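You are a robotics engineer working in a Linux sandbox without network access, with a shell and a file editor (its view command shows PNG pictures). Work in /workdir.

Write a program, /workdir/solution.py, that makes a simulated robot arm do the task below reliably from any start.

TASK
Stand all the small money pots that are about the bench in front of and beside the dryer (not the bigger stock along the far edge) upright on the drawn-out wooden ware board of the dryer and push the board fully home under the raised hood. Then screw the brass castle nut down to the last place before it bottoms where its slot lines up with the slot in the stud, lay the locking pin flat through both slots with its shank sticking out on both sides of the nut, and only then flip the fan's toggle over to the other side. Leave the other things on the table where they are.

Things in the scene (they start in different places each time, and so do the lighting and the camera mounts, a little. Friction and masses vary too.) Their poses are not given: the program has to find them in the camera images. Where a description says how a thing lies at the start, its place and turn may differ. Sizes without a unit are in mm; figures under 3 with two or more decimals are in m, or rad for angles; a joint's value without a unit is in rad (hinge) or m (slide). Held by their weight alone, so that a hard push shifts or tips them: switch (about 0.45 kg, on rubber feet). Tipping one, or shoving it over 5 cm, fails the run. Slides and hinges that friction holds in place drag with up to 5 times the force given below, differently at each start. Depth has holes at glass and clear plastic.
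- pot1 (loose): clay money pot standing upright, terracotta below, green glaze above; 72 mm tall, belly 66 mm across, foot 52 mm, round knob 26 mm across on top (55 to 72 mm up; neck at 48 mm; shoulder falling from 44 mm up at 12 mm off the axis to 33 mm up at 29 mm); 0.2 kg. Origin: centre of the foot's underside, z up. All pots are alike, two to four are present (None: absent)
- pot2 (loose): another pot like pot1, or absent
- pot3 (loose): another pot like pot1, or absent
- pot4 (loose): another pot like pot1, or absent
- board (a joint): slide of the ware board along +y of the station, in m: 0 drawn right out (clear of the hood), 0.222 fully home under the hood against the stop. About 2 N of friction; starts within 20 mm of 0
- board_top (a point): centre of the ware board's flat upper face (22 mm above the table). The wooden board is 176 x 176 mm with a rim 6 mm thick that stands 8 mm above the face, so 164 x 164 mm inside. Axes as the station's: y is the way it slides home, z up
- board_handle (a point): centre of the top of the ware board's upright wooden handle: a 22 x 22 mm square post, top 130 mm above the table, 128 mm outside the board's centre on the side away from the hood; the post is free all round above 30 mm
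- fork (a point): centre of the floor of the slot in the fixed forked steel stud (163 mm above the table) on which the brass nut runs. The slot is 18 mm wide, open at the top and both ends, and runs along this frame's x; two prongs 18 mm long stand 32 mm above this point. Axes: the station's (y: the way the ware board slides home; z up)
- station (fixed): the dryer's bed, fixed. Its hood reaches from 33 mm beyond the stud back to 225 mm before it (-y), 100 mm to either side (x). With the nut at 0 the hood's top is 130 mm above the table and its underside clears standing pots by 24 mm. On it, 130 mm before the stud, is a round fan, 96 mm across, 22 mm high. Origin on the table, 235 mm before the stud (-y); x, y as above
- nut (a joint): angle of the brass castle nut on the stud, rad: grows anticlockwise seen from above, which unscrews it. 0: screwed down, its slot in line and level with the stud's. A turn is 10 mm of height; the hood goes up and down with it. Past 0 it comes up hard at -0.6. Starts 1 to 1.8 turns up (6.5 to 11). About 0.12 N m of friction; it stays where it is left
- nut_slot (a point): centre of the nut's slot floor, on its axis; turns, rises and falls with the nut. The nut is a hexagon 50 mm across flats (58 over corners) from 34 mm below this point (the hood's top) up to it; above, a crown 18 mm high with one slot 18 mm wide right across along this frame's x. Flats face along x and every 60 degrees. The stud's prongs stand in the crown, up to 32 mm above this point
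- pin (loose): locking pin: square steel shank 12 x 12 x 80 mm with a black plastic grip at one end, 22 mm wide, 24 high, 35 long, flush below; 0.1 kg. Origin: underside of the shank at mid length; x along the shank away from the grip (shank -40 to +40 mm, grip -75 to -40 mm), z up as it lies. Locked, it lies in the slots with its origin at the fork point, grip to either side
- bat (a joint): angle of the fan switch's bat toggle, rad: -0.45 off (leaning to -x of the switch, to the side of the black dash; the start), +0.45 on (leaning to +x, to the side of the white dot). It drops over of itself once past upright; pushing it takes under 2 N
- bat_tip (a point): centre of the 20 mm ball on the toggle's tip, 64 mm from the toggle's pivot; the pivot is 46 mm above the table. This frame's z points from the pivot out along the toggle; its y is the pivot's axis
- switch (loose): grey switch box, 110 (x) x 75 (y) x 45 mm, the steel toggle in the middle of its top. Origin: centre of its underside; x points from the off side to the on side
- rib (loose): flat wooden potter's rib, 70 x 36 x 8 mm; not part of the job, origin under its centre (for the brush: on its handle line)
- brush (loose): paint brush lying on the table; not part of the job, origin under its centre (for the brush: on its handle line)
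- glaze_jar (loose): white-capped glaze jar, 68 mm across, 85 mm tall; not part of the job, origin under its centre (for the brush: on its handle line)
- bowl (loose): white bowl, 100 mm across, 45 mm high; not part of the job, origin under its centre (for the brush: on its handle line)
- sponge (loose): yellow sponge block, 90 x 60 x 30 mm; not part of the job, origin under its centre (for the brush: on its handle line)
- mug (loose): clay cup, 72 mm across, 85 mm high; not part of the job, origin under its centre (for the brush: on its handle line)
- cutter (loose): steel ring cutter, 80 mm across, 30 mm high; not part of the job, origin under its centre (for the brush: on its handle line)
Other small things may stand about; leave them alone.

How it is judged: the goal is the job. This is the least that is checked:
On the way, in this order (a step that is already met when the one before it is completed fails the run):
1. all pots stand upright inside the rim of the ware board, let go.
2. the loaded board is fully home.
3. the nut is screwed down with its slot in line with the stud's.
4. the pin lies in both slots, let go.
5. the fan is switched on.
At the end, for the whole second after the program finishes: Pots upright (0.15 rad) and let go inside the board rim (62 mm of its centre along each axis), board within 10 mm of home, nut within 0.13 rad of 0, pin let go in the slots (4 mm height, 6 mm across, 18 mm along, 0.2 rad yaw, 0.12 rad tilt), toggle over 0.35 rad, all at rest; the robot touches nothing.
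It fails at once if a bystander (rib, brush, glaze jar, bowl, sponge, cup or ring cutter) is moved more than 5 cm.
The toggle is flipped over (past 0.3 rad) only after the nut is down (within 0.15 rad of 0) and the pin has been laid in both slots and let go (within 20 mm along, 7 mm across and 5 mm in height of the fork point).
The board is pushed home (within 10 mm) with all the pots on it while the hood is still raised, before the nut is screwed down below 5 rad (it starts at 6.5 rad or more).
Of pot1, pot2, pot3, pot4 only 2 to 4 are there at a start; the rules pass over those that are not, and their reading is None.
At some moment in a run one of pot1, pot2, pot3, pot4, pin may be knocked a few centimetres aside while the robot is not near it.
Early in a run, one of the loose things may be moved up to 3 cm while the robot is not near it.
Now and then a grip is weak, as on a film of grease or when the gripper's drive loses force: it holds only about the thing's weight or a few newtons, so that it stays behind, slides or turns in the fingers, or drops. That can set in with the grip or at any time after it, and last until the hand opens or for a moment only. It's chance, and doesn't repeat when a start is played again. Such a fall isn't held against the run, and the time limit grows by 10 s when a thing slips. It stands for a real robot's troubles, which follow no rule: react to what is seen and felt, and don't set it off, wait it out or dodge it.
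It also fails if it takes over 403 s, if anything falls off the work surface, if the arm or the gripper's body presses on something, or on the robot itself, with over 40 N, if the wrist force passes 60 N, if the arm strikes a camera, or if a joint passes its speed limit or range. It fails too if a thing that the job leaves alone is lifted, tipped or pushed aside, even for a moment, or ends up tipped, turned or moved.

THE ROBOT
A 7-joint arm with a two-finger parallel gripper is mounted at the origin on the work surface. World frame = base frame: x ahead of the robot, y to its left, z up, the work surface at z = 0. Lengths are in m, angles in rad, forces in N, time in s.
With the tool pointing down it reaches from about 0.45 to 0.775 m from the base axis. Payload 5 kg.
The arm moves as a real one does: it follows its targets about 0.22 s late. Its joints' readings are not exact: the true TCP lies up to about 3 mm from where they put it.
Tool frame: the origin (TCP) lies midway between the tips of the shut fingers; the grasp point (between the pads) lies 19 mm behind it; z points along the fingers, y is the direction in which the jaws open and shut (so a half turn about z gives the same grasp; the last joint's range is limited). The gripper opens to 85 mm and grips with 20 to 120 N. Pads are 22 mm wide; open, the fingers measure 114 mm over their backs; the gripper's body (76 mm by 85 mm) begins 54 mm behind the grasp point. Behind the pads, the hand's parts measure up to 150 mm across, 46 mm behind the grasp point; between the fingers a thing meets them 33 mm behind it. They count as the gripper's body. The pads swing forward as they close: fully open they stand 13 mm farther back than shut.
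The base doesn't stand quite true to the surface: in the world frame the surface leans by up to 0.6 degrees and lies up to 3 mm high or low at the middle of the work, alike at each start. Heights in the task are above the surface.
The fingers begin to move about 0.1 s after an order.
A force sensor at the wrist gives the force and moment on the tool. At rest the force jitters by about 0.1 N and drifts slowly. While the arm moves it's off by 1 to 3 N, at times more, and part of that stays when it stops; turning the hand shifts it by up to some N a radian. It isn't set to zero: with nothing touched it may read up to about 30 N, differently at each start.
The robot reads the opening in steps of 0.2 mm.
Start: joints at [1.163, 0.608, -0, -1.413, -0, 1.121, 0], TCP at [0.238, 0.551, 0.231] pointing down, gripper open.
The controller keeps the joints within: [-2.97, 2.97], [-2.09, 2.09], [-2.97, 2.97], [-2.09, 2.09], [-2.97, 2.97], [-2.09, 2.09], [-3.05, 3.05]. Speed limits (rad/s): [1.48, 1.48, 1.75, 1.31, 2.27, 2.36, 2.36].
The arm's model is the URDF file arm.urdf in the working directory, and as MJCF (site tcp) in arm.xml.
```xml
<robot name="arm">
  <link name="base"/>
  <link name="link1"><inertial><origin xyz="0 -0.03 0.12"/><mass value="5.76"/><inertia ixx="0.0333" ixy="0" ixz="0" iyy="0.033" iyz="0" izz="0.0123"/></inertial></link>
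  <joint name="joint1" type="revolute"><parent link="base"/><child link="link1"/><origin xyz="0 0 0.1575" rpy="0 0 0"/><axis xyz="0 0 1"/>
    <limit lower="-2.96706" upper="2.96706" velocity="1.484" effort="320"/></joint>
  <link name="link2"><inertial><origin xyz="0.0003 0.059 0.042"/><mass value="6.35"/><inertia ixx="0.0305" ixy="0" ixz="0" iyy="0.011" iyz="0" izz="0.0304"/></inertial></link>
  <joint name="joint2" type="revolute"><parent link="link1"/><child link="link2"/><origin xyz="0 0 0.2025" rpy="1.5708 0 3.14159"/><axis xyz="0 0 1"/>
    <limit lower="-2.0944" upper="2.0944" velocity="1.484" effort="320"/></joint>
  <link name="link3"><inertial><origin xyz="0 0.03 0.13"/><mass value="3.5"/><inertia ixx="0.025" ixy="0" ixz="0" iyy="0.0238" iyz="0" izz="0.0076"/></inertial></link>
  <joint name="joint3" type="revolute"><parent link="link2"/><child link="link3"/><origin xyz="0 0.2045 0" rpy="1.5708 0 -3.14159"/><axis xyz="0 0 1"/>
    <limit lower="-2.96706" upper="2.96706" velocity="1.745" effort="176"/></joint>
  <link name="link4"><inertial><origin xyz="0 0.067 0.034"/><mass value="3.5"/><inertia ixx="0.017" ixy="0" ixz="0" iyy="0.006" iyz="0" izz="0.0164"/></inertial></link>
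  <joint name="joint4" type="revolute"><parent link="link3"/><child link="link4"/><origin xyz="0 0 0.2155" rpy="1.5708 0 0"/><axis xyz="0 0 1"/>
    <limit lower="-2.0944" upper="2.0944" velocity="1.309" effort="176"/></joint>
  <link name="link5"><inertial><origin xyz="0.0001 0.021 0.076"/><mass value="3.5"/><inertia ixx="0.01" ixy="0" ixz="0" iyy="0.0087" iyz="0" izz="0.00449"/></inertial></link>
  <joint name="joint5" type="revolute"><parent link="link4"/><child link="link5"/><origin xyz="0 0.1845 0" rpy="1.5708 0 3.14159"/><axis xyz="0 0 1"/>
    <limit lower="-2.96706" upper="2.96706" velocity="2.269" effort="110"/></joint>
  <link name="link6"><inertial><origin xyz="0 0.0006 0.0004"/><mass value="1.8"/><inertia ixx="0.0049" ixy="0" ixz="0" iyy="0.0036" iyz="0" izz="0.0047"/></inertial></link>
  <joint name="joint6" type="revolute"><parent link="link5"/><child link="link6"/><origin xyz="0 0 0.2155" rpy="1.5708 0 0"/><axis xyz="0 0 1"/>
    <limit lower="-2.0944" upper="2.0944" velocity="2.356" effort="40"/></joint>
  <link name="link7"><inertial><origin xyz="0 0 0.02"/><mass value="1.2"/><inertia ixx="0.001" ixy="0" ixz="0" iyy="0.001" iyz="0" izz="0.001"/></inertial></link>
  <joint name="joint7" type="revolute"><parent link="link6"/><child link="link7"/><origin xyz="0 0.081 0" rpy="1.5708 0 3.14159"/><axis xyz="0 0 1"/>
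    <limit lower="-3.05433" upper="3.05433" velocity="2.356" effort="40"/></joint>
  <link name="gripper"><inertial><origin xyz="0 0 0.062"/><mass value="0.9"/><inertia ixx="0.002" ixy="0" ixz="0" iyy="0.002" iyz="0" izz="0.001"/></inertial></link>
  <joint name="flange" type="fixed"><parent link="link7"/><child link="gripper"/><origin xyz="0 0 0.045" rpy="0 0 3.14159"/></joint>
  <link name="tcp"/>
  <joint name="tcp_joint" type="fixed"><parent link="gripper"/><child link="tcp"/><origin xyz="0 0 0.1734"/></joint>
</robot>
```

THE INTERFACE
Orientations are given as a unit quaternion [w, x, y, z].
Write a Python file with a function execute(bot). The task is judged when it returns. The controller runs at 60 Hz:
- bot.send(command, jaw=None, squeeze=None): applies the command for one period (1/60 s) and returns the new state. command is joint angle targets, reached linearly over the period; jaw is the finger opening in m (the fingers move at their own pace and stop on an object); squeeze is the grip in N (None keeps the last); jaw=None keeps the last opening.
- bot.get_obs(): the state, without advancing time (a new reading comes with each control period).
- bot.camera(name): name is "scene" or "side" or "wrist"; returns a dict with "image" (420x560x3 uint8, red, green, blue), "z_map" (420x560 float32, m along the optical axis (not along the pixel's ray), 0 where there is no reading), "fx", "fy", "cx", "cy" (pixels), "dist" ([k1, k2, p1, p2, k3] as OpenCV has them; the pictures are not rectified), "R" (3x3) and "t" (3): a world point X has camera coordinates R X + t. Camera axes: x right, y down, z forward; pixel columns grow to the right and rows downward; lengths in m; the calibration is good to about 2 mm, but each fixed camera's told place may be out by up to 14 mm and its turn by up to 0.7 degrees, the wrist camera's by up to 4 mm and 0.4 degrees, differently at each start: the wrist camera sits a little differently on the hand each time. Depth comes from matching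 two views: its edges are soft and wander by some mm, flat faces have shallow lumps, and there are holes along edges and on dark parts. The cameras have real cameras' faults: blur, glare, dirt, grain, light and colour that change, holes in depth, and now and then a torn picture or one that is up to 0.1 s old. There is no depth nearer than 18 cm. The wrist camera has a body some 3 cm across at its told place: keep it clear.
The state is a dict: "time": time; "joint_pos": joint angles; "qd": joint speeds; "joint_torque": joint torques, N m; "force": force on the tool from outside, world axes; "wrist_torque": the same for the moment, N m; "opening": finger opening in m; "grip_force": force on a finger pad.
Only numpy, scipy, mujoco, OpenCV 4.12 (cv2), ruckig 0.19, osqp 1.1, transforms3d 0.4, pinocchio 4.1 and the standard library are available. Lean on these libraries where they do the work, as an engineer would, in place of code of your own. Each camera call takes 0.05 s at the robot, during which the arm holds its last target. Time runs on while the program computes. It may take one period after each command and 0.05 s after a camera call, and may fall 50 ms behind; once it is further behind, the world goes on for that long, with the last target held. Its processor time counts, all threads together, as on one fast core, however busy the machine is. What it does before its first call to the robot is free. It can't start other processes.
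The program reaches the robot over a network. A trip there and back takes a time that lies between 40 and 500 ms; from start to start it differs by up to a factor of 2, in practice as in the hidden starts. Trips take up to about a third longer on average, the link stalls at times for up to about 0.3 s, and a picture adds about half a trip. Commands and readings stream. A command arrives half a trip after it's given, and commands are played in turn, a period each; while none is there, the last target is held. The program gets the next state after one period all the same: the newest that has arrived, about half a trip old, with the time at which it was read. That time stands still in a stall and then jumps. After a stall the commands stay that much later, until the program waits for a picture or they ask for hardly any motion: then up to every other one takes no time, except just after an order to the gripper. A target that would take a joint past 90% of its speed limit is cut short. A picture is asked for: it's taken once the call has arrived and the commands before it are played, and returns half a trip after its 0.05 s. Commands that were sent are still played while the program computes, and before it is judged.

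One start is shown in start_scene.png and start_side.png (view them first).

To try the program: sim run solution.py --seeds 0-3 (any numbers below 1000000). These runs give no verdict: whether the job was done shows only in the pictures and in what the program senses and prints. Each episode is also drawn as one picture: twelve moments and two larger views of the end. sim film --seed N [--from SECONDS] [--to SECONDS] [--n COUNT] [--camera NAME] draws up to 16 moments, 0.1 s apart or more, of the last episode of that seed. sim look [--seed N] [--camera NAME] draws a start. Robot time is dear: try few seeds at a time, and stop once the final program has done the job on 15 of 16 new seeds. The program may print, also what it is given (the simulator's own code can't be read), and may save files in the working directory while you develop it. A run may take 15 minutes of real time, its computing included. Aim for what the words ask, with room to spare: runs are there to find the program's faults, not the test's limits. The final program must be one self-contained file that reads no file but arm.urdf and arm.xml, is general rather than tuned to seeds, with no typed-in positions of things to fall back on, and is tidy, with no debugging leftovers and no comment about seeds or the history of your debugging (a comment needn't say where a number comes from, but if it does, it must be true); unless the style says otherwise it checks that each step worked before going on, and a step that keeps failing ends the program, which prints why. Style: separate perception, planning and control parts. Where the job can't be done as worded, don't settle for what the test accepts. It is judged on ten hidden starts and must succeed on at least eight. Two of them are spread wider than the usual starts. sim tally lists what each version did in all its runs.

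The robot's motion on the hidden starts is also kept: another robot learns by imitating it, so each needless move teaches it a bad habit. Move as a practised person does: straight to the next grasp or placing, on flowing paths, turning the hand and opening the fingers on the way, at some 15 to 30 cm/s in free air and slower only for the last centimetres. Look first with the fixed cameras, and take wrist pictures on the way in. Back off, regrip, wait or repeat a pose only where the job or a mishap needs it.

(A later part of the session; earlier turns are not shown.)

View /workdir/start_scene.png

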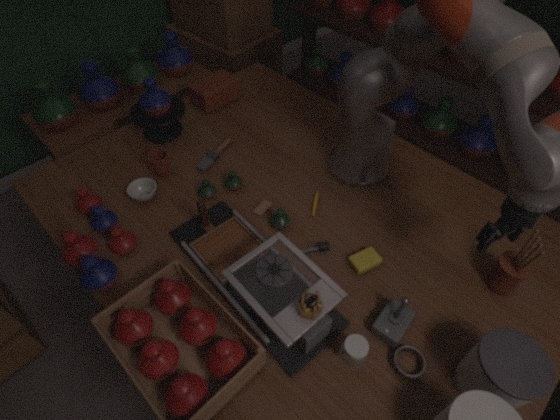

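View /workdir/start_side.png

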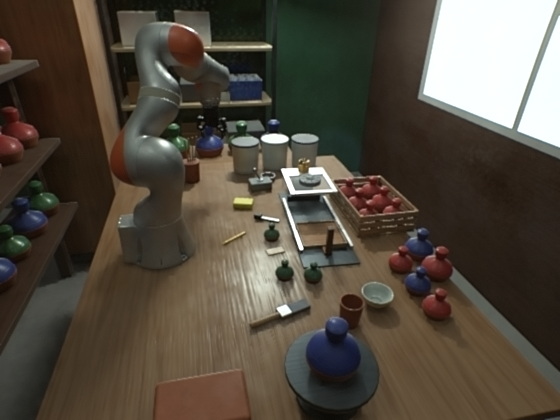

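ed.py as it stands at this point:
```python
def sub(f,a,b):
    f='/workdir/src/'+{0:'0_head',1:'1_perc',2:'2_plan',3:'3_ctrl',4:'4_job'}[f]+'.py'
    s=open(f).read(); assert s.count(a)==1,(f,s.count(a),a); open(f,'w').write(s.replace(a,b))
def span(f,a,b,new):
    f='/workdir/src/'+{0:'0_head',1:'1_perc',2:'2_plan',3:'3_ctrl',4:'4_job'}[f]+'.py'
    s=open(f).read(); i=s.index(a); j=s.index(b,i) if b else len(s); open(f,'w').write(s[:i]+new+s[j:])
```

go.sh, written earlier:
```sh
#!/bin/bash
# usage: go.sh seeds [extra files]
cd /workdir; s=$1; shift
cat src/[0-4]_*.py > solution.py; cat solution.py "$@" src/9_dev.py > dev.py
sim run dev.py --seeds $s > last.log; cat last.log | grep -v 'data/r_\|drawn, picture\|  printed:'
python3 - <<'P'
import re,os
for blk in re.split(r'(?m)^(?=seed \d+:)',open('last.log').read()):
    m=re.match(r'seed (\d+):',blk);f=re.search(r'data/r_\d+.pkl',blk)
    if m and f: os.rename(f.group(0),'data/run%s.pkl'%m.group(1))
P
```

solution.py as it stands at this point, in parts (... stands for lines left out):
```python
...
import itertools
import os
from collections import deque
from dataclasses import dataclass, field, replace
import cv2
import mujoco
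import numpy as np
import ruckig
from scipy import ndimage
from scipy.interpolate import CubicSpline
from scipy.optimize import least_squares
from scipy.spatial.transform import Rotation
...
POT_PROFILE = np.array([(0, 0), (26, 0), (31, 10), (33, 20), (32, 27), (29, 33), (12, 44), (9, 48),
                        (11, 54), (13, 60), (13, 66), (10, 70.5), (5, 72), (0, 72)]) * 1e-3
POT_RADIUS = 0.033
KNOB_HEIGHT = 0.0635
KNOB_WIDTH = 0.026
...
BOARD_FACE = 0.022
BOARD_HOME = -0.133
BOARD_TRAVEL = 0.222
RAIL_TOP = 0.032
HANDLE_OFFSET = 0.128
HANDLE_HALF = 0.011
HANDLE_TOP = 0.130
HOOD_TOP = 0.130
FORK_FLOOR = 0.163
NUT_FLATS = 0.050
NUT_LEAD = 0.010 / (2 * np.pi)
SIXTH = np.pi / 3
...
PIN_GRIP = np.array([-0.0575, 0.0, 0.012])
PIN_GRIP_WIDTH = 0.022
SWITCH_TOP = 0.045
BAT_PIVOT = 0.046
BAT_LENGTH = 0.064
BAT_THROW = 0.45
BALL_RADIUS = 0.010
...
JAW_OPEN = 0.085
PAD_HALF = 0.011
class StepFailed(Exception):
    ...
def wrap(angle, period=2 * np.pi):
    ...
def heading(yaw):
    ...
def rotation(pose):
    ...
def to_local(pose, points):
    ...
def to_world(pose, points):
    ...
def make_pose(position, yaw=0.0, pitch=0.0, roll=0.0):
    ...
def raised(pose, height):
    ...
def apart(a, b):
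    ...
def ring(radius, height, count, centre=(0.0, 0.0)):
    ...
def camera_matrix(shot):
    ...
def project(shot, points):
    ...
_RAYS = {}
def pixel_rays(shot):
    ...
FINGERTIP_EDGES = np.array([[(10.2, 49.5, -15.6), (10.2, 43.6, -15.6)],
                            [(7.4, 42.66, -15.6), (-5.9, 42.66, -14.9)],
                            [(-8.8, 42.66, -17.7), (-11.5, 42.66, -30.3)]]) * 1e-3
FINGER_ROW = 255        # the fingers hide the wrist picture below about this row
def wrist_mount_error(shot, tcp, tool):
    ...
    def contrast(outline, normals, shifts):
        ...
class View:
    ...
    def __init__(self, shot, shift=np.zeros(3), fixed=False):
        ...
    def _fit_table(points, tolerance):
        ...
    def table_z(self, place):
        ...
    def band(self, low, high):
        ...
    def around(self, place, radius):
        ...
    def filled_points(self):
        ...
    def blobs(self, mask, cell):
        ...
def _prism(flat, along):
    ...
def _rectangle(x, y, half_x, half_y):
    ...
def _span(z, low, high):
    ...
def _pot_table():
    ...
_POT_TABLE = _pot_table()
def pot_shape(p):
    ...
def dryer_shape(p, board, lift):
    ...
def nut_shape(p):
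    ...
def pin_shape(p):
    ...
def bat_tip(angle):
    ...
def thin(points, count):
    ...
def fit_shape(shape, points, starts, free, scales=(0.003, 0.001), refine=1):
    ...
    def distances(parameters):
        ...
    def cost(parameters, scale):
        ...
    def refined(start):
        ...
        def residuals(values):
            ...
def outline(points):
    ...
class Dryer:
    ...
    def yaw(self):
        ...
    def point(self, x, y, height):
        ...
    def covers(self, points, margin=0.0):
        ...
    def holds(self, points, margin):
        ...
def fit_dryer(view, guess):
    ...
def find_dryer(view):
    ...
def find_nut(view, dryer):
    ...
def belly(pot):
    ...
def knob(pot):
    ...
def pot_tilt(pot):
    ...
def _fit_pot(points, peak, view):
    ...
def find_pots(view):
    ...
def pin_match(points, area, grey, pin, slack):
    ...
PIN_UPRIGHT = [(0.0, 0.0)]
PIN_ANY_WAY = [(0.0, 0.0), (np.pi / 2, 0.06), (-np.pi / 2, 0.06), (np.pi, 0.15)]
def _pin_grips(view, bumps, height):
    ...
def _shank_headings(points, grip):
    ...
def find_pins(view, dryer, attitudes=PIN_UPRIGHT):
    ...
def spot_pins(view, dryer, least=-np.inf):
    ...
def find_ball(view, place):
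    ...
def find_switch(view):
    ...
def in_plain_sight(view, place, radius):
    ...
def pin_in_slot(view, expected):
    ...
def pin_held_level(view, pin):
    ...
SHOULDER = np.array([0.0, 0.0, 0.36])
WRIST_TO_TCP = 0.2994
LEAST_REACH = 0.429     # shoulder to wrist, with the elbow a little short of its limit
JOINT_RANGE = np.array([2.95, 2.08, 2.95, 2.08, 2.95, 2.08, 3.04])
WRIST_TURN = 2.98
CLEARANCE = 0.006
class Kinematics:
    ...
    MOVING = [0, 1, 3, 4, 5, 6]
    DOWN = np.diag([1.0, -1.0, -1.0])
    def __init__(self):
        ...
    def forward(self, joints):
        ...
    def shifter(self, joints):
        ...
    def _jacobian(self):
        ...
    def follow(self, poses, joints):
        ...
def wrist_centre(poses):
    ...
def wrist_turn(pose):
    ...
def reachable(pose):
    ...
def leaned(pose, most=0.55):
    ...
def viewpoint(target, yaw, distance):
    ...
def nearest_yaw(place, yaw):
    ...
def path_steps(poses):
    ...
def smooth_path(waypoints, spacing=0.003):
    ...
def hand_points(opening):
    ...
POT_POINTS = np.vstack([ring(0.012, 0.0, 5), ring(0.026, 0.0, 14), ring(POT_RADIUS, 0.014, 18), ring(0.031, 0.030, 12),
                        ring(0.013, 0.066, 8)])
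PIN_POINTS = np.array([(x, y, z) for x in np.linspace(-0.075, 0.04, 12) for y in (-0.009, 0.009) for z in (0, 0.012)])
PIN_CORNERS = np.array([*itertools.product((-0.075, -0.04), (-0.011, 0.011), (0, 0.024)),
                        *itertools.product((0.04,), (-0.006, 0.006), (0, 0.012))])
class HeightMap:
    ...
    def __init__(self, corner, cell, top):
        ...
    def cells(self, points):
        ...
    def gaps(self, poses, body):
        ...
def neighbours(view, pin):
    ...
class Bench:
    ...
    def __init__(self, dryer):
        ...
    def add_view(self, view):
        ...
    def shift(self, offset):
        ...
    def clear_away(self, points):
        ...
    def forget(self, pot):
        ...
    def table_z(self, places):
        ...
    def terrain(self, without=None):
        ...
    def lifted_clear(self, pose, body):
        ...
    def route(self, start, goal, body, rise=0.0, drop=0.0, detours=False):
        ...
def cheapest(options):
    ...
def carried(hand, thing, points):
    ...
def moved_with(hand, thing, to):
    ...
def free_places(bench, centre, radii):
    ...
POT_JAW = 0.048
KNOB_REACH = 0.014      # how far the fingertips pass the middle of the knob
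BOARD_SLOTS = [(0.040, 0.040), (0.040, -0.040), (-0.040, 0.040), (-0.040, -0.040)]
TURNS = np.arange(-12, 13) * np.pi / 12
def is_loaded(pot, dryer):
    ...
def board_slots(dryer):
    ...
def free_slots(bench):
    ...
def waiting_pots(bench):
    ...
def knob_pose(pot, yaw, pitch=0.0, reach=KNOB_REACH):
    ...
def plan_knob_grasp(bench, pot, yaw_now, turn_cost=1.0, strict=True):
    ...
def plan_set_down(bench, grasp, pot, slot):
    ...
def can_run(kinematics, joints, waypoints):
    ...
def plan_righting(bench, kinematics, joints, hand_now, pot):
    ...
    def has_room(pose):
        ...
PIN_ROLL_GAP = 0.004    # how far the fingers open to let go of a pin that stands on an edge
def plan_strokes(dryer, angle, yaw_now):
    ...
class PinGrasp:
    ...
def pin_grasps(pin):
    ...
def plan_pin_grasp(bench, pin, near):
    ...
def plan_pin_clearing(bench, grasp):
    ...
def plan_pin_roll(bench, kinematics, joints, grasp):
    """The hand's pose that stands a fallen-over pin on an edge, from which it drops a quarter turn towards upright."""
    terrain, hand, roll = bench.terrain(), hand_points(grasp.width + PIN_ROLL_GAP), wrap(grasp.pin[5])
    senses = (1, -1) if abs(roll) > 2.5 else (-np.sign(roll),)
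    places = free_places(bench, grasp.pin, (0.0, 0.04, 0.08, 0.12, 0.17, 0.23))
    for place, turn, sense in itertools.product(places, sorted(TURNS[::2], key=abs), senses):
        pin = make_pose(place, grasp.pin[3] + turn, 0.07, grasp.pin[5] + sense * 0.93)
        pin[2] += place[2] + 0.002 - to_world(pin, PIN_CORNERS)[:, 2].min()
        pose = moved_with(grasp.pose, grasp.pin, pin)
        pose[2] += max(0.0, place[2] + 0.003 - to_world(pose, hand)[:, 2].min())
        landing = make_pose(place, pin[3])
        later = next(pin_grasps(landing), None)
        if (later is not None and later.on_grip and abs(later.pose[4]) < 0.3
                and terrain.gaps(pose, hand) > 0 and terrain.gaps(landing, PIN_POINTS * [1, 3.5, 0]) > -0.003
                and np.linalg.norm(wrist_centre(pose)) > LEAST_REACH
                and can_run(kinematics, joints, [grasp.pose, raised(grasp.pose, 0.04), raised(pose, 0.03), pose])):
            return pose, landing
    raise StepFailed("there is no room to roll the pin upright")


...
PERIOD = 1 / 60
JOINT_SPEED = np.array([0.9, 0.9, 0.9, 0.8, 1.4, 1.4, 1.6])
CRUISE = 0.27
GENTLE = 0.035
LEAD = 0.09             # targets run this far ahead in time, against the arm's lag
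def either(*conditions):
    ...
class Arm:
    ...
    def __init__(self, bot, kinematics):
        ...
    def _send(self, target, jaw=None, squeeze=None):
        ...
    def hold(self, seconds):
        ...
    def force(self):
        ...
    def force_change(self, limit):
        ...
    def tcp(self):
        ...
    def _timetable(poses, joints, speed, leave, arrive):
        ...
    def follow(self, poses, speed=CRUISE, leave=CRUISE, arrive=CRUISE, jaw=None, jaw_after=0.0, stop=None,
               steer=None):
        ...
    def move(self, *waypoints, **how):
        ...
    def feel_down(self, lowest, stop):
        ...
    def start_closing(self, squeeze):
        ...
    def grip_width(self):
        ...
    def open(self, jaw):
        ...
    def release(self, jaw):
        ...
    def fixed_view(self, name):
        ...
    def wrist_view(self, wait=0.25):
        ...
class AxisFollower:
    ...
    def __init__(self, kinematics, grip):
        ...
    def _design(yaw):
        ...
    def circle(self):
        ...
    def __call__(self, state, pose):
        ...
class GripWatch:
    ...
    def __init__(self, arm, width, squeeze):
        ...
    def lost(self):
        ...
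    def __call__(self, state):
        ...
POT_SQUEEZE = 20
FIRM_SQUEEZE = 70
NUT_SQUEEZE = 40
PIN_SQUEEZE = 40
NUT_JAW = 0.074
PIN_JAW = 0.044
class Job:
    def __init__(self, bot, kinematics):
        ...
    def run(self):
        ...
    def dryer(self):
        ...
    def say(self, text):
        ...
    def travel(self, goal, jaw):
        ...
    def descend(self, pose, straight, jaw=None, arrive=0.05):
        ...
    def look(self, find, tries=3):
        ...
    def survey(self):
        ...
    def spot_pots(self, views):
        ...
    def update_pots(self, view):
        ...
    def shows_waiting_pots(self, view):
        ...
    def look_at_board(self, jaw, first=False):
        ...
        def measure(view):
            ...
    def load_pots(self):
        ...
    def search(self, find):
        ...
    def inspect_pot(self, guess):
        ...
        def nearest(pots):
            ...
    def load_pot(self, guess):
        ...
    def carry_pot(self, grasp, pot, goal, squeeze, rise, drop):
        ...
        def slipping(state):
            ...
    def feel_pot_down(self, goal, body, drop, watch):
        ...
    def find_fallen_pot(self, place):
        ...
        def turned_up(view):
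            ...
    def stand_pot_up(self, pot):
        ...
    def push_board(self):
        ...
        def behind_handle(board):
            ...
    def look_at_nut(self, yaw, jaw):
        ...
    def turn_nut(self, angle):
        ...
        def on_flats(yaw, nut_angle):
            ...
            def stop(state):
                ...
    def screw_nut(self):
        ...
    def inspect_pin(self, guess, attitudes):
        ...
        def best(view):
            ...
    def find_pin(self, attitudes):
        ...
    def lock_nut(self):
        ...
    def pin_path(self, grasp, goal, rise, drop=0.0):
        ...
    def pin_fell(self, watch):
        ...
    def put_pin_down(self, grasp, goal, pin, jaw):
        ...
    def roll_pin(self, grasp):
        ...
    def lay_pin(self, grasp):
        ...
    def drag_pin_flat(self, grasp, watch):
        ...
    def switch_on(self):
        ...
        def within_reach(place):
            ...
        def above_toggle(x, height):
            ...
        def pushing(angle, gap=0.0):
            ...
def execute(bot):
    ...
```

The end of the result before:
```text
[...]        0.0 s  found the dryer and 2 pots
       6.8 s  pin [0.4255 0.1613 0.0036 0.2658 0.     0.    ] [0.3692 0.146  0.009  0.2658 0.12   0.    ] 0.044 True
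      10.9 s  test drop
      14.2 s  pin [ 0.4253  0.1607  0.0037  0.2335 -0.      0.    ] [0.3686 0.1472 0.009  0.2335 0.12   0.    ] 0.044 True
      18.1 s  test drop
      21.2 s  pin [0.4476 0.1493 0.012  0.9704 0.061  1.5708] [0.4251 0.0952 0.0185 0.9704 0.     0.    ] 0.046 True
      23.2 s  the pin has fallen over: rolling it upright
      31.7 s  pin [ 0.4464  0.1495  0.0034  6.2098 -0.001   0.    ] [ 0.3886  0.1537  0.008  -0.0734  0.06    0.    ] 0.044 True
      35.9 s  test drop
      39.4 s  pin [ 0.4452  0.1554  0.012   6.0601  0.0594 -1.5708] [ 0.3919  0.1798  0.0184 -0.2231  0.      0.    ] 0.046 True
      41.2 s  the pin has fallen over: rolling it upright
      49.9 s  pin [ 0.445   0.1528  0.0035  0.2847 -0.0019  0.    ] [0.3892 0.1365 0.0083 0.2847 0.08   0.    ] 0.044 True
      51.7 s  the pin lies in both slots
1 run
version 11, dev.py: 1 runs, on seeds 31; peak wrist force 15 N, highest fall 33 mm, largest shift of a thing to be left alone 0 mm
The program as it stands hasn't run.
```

```bash
cd /workdir && python3 - <<'E'
from ed import *
sub(2,'''        pin = make_pose(place, grasp.pin[3] + turn, 0.07, grasp.pin[5] + sense * 0.93)
''','''        pin = make_pose(place, grasp.pin[3] + turn, 0.0, grasp.pin[5] + sense * 0.93)
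        heights = to_world(pin, PIN_CORNERS)[:, 2]
        pin[4] = (heights[PIN_CORNERS[:, 0] > 0].min() - heights.min()) / 0.08     # the tip lands with the grip
''')
E
./go.sh 9-12
```

```text
seed 9: stopped at 11.78 s: the force at the wrist passed 60 N (11.78 s, 0.7 s of it while the program computed)
  peaks (forces smoothed over 0.04 s; joint_speed as a share of its limit): {'wrist_N': 61.17, 'joint_speed': 0.6}
       0.0 s  found the dryer and 3 pots
      10.8 s  the pot has slid in the fingers
seed 10: ran (76.45 s, 1.95 s of it while the program computed)
  peaks (forces smoothed over 0.04 s; joint_speed as a share of its limit): {'wrist_N': 23.81, 'joint_speed': 0.68}
       0.0 s  found the dryer and 4 pots
      11.9 s  set a pot on the board
      19.6 s  set a pot on the board
      26.8 s  set a pot on the board
      34.5 s  set a pot on the board
      36.6 s  4 pots stand on the board
      43.7 s  the board is home 0.0000
      45.8 s  nut [0.6538 0.2143 0.1788] 6.997548314662985 None Dryer(pose=array([ 0.6504,  0.2164,  0.0037, -0.0629,  0.    ,  0.    ]), board=-0.133, lift=np.float64(0.011158888184584156), slope=array([-0.0073,  0.0111]))
      52.8 s  stroke -5.932666337793438 0.04897 [0.5662 0.3905 0.5974 0.1355]
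      56.8 s  stroke -1.0648819768695468 0.04897 [ 0.0025  0.0806  0.0662 -0.0158]
      58.7 s  nut [0.654  0.214  0.1675] 0.03988453636046474 [ 0.6544  0.2148  0.1677 -0.0629  0.      0.    ] Dryer(pose=array([ 0.6538,  0.2143,  0.0037, -0.0629,  0.    ,  0.    ]), board=-0.133, lift=np.float64(0.011136944038029756), slope=array([-0.0073,  0.0111]))
      58.7 s  the nut is down with its slot in line
      61.0 s  pin [0.4206 0.1467 0.0027 5.9217 0.     0.    ] [ 0.366   0.1674  0.0082 -0.3615  0.14    0.    ] 0.044 True
      69.0 s  laid (array([-0.0055,  0.2821, -1.3853]), array([ 0.0226, -0.0021,  0.    ])) slip False
      69.0 s  the pin lies in both slots
      74.7 s  switch [0.4696 0.4662 0.0058 0.5081 0.     0.    ] 0.4503133199251397
      74.7 s  the fan is on
seed 11: ran (73.33 s, 1.23 s of it while the program computed)
  peaks (forces smoothed over 0.04 s; joint_speed as a share of its limit): {'wrist_N': 20.99, 'joint_speed': 0.68}
       0.0 s  found the dryer and 3 pots
      11.6 s  set a pot on the board
      18.8 s  set a pot on the board
      25.6 s  set a pot on the board
      27.0 s  3 pots stand on the board
      34.9 s  the board is home -0.0007
      37.0 s  nut [0.6391 0.231  0.185 ] 11.001157785932941 None Dryer(pose=array([ 0.6353,  0.2328,  0.0001, -0.0884,  0.    ,  0.    ]), board=-0.133, lift=np.float64(0.01756796345888219), slope=array([-0.0089,  0.0022]))
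      43.5 s  stroke -5.691903437675924 0.04897 [0.2928 0.5987 0.209  0.0999]
      49.4 s  stroke -3.141592653589793 0.04897 [-0.0909  0.1182  0.1078 -0.1207]
      54.6 s  stroke -2.167661694667224 0.04897 [-0.0197 -0.0661  0.1078 -0.0837]
      56.6 s  nut [0.6388 0.2298 0.1674] 0.012816089881139803 [ 0.6393  0.2317  0.1675 -0.0884  0.      0.    ] Dryer(pose=array([ 0.6391,  0.231 ,  0.0001, -0.0884,  0.    ,  0.    ]), board=-0.133, lift=np.float64(0.017508886413651188), slope=array([-0.0089,  0.0022]))
      56.6 s  the nut is down with its slot in line
      58.8 s  pin [0.4338 0.1643 0.0024 6.2401 0.     0.    ] [ 0.3758  0.1668  0.0073 -0.0431  0.08    0.    ] 0.044 True
      66.4 s  laid (array([ 1.0319,  0.3495, -1.5391]), array([ 0.0222, -0.002 ,  0.    ])) slip False
      66.4 s  the pin lies in both slots
      71.7 s  switch [0.4503 0.3627 0.0046 5.8436 0.     0.    ] 0.443753142154101
      71.7 s  the fan is on
seed 12: ran (82.06 s, 2.29 s of it while the program computed)
  peaks (forces smoothed over 0.04 s; joint_speed as a share of its limit): {'wrist_N': 21.73, 'joint_speed': 0.68}
       0.0 s  found the dryer and 4 pots
      11.2 s  set a pot on the board
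      16.5 s  the pot slipped from the fingers
      23.0 s  set a pot on the board
      30.0 s  set a pot on the board
      37.6 s  set a pot on the board
      39.1 s  4 pots stand on the board
      46.1 s  the board is home -0.0001
      48.2 s  nut [0.6106 0.2435 0.1799] 7.3531130160237455 None Dryer(pose=array([0.6088, 0.2457, 0.0049, 0.0824, 0.    , 0.    ]), board=-0.133, lift=np.float64(0.011466476276758524), slope=array([-0.0081,  0.0111]))
      54.4 s  stroke -5.323657625989517 0.04897 [0.8286 0.9321 0.2572 0.1009]
      58.9 s  stroke -2.0294553900342285 0.04897 [-0.0281  0.1708  0.1411 -0.0808]
      61.5 s  nut [0.6106 0.2451 0.1681] -0.015459207897503546 [0.6114 0.2446 0.1682 0.0824 0.     0.    ] Dryer(pose=array([0.6106, 0.2435, 0.0049, 0.0824, 0.    , 0.    ]), board=-0.133, lift=np.float64(0.011702842836135343), slope=array([-0.0081,  0.0111]))
      61.5 s  the nut is down with its slot in line
      63.6 s  pin [0.4367 0.1807 0.003  0.4242 0.     0.    ] [0.3839 0.1569 0.0076 0.4242 0.06   0.    ] 0.044 True
      67.1 s  the pin slipped from the fingers
      68.1 s  pin [ 0.4357  0.1816  0.0032  0.409  -0.0034  0.    ] [0.3824 0.1585 0.0079 0.409  0.08   0.    ] 0.044 True
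      75.9 s  laid (array([ 0.4952,  0.32  , -1.6629]), array([-0.0196,  0.0003,  0.    ])) slip False
      75.9 s  the pin lies in both slots
      80.4 s  switch [0.5147 0.4476 0.006  0.2318 0.     0.    ] 0.44226134393866146
      80.4 s  the fan is on
4 run
version 12, dev.py: 4 runs, on seeds 9-12; peak wrist force 61 N, highest fall 1 mm, largest shift of a thing to be left alone 0 mm
The program as it stands hasn't run.
```

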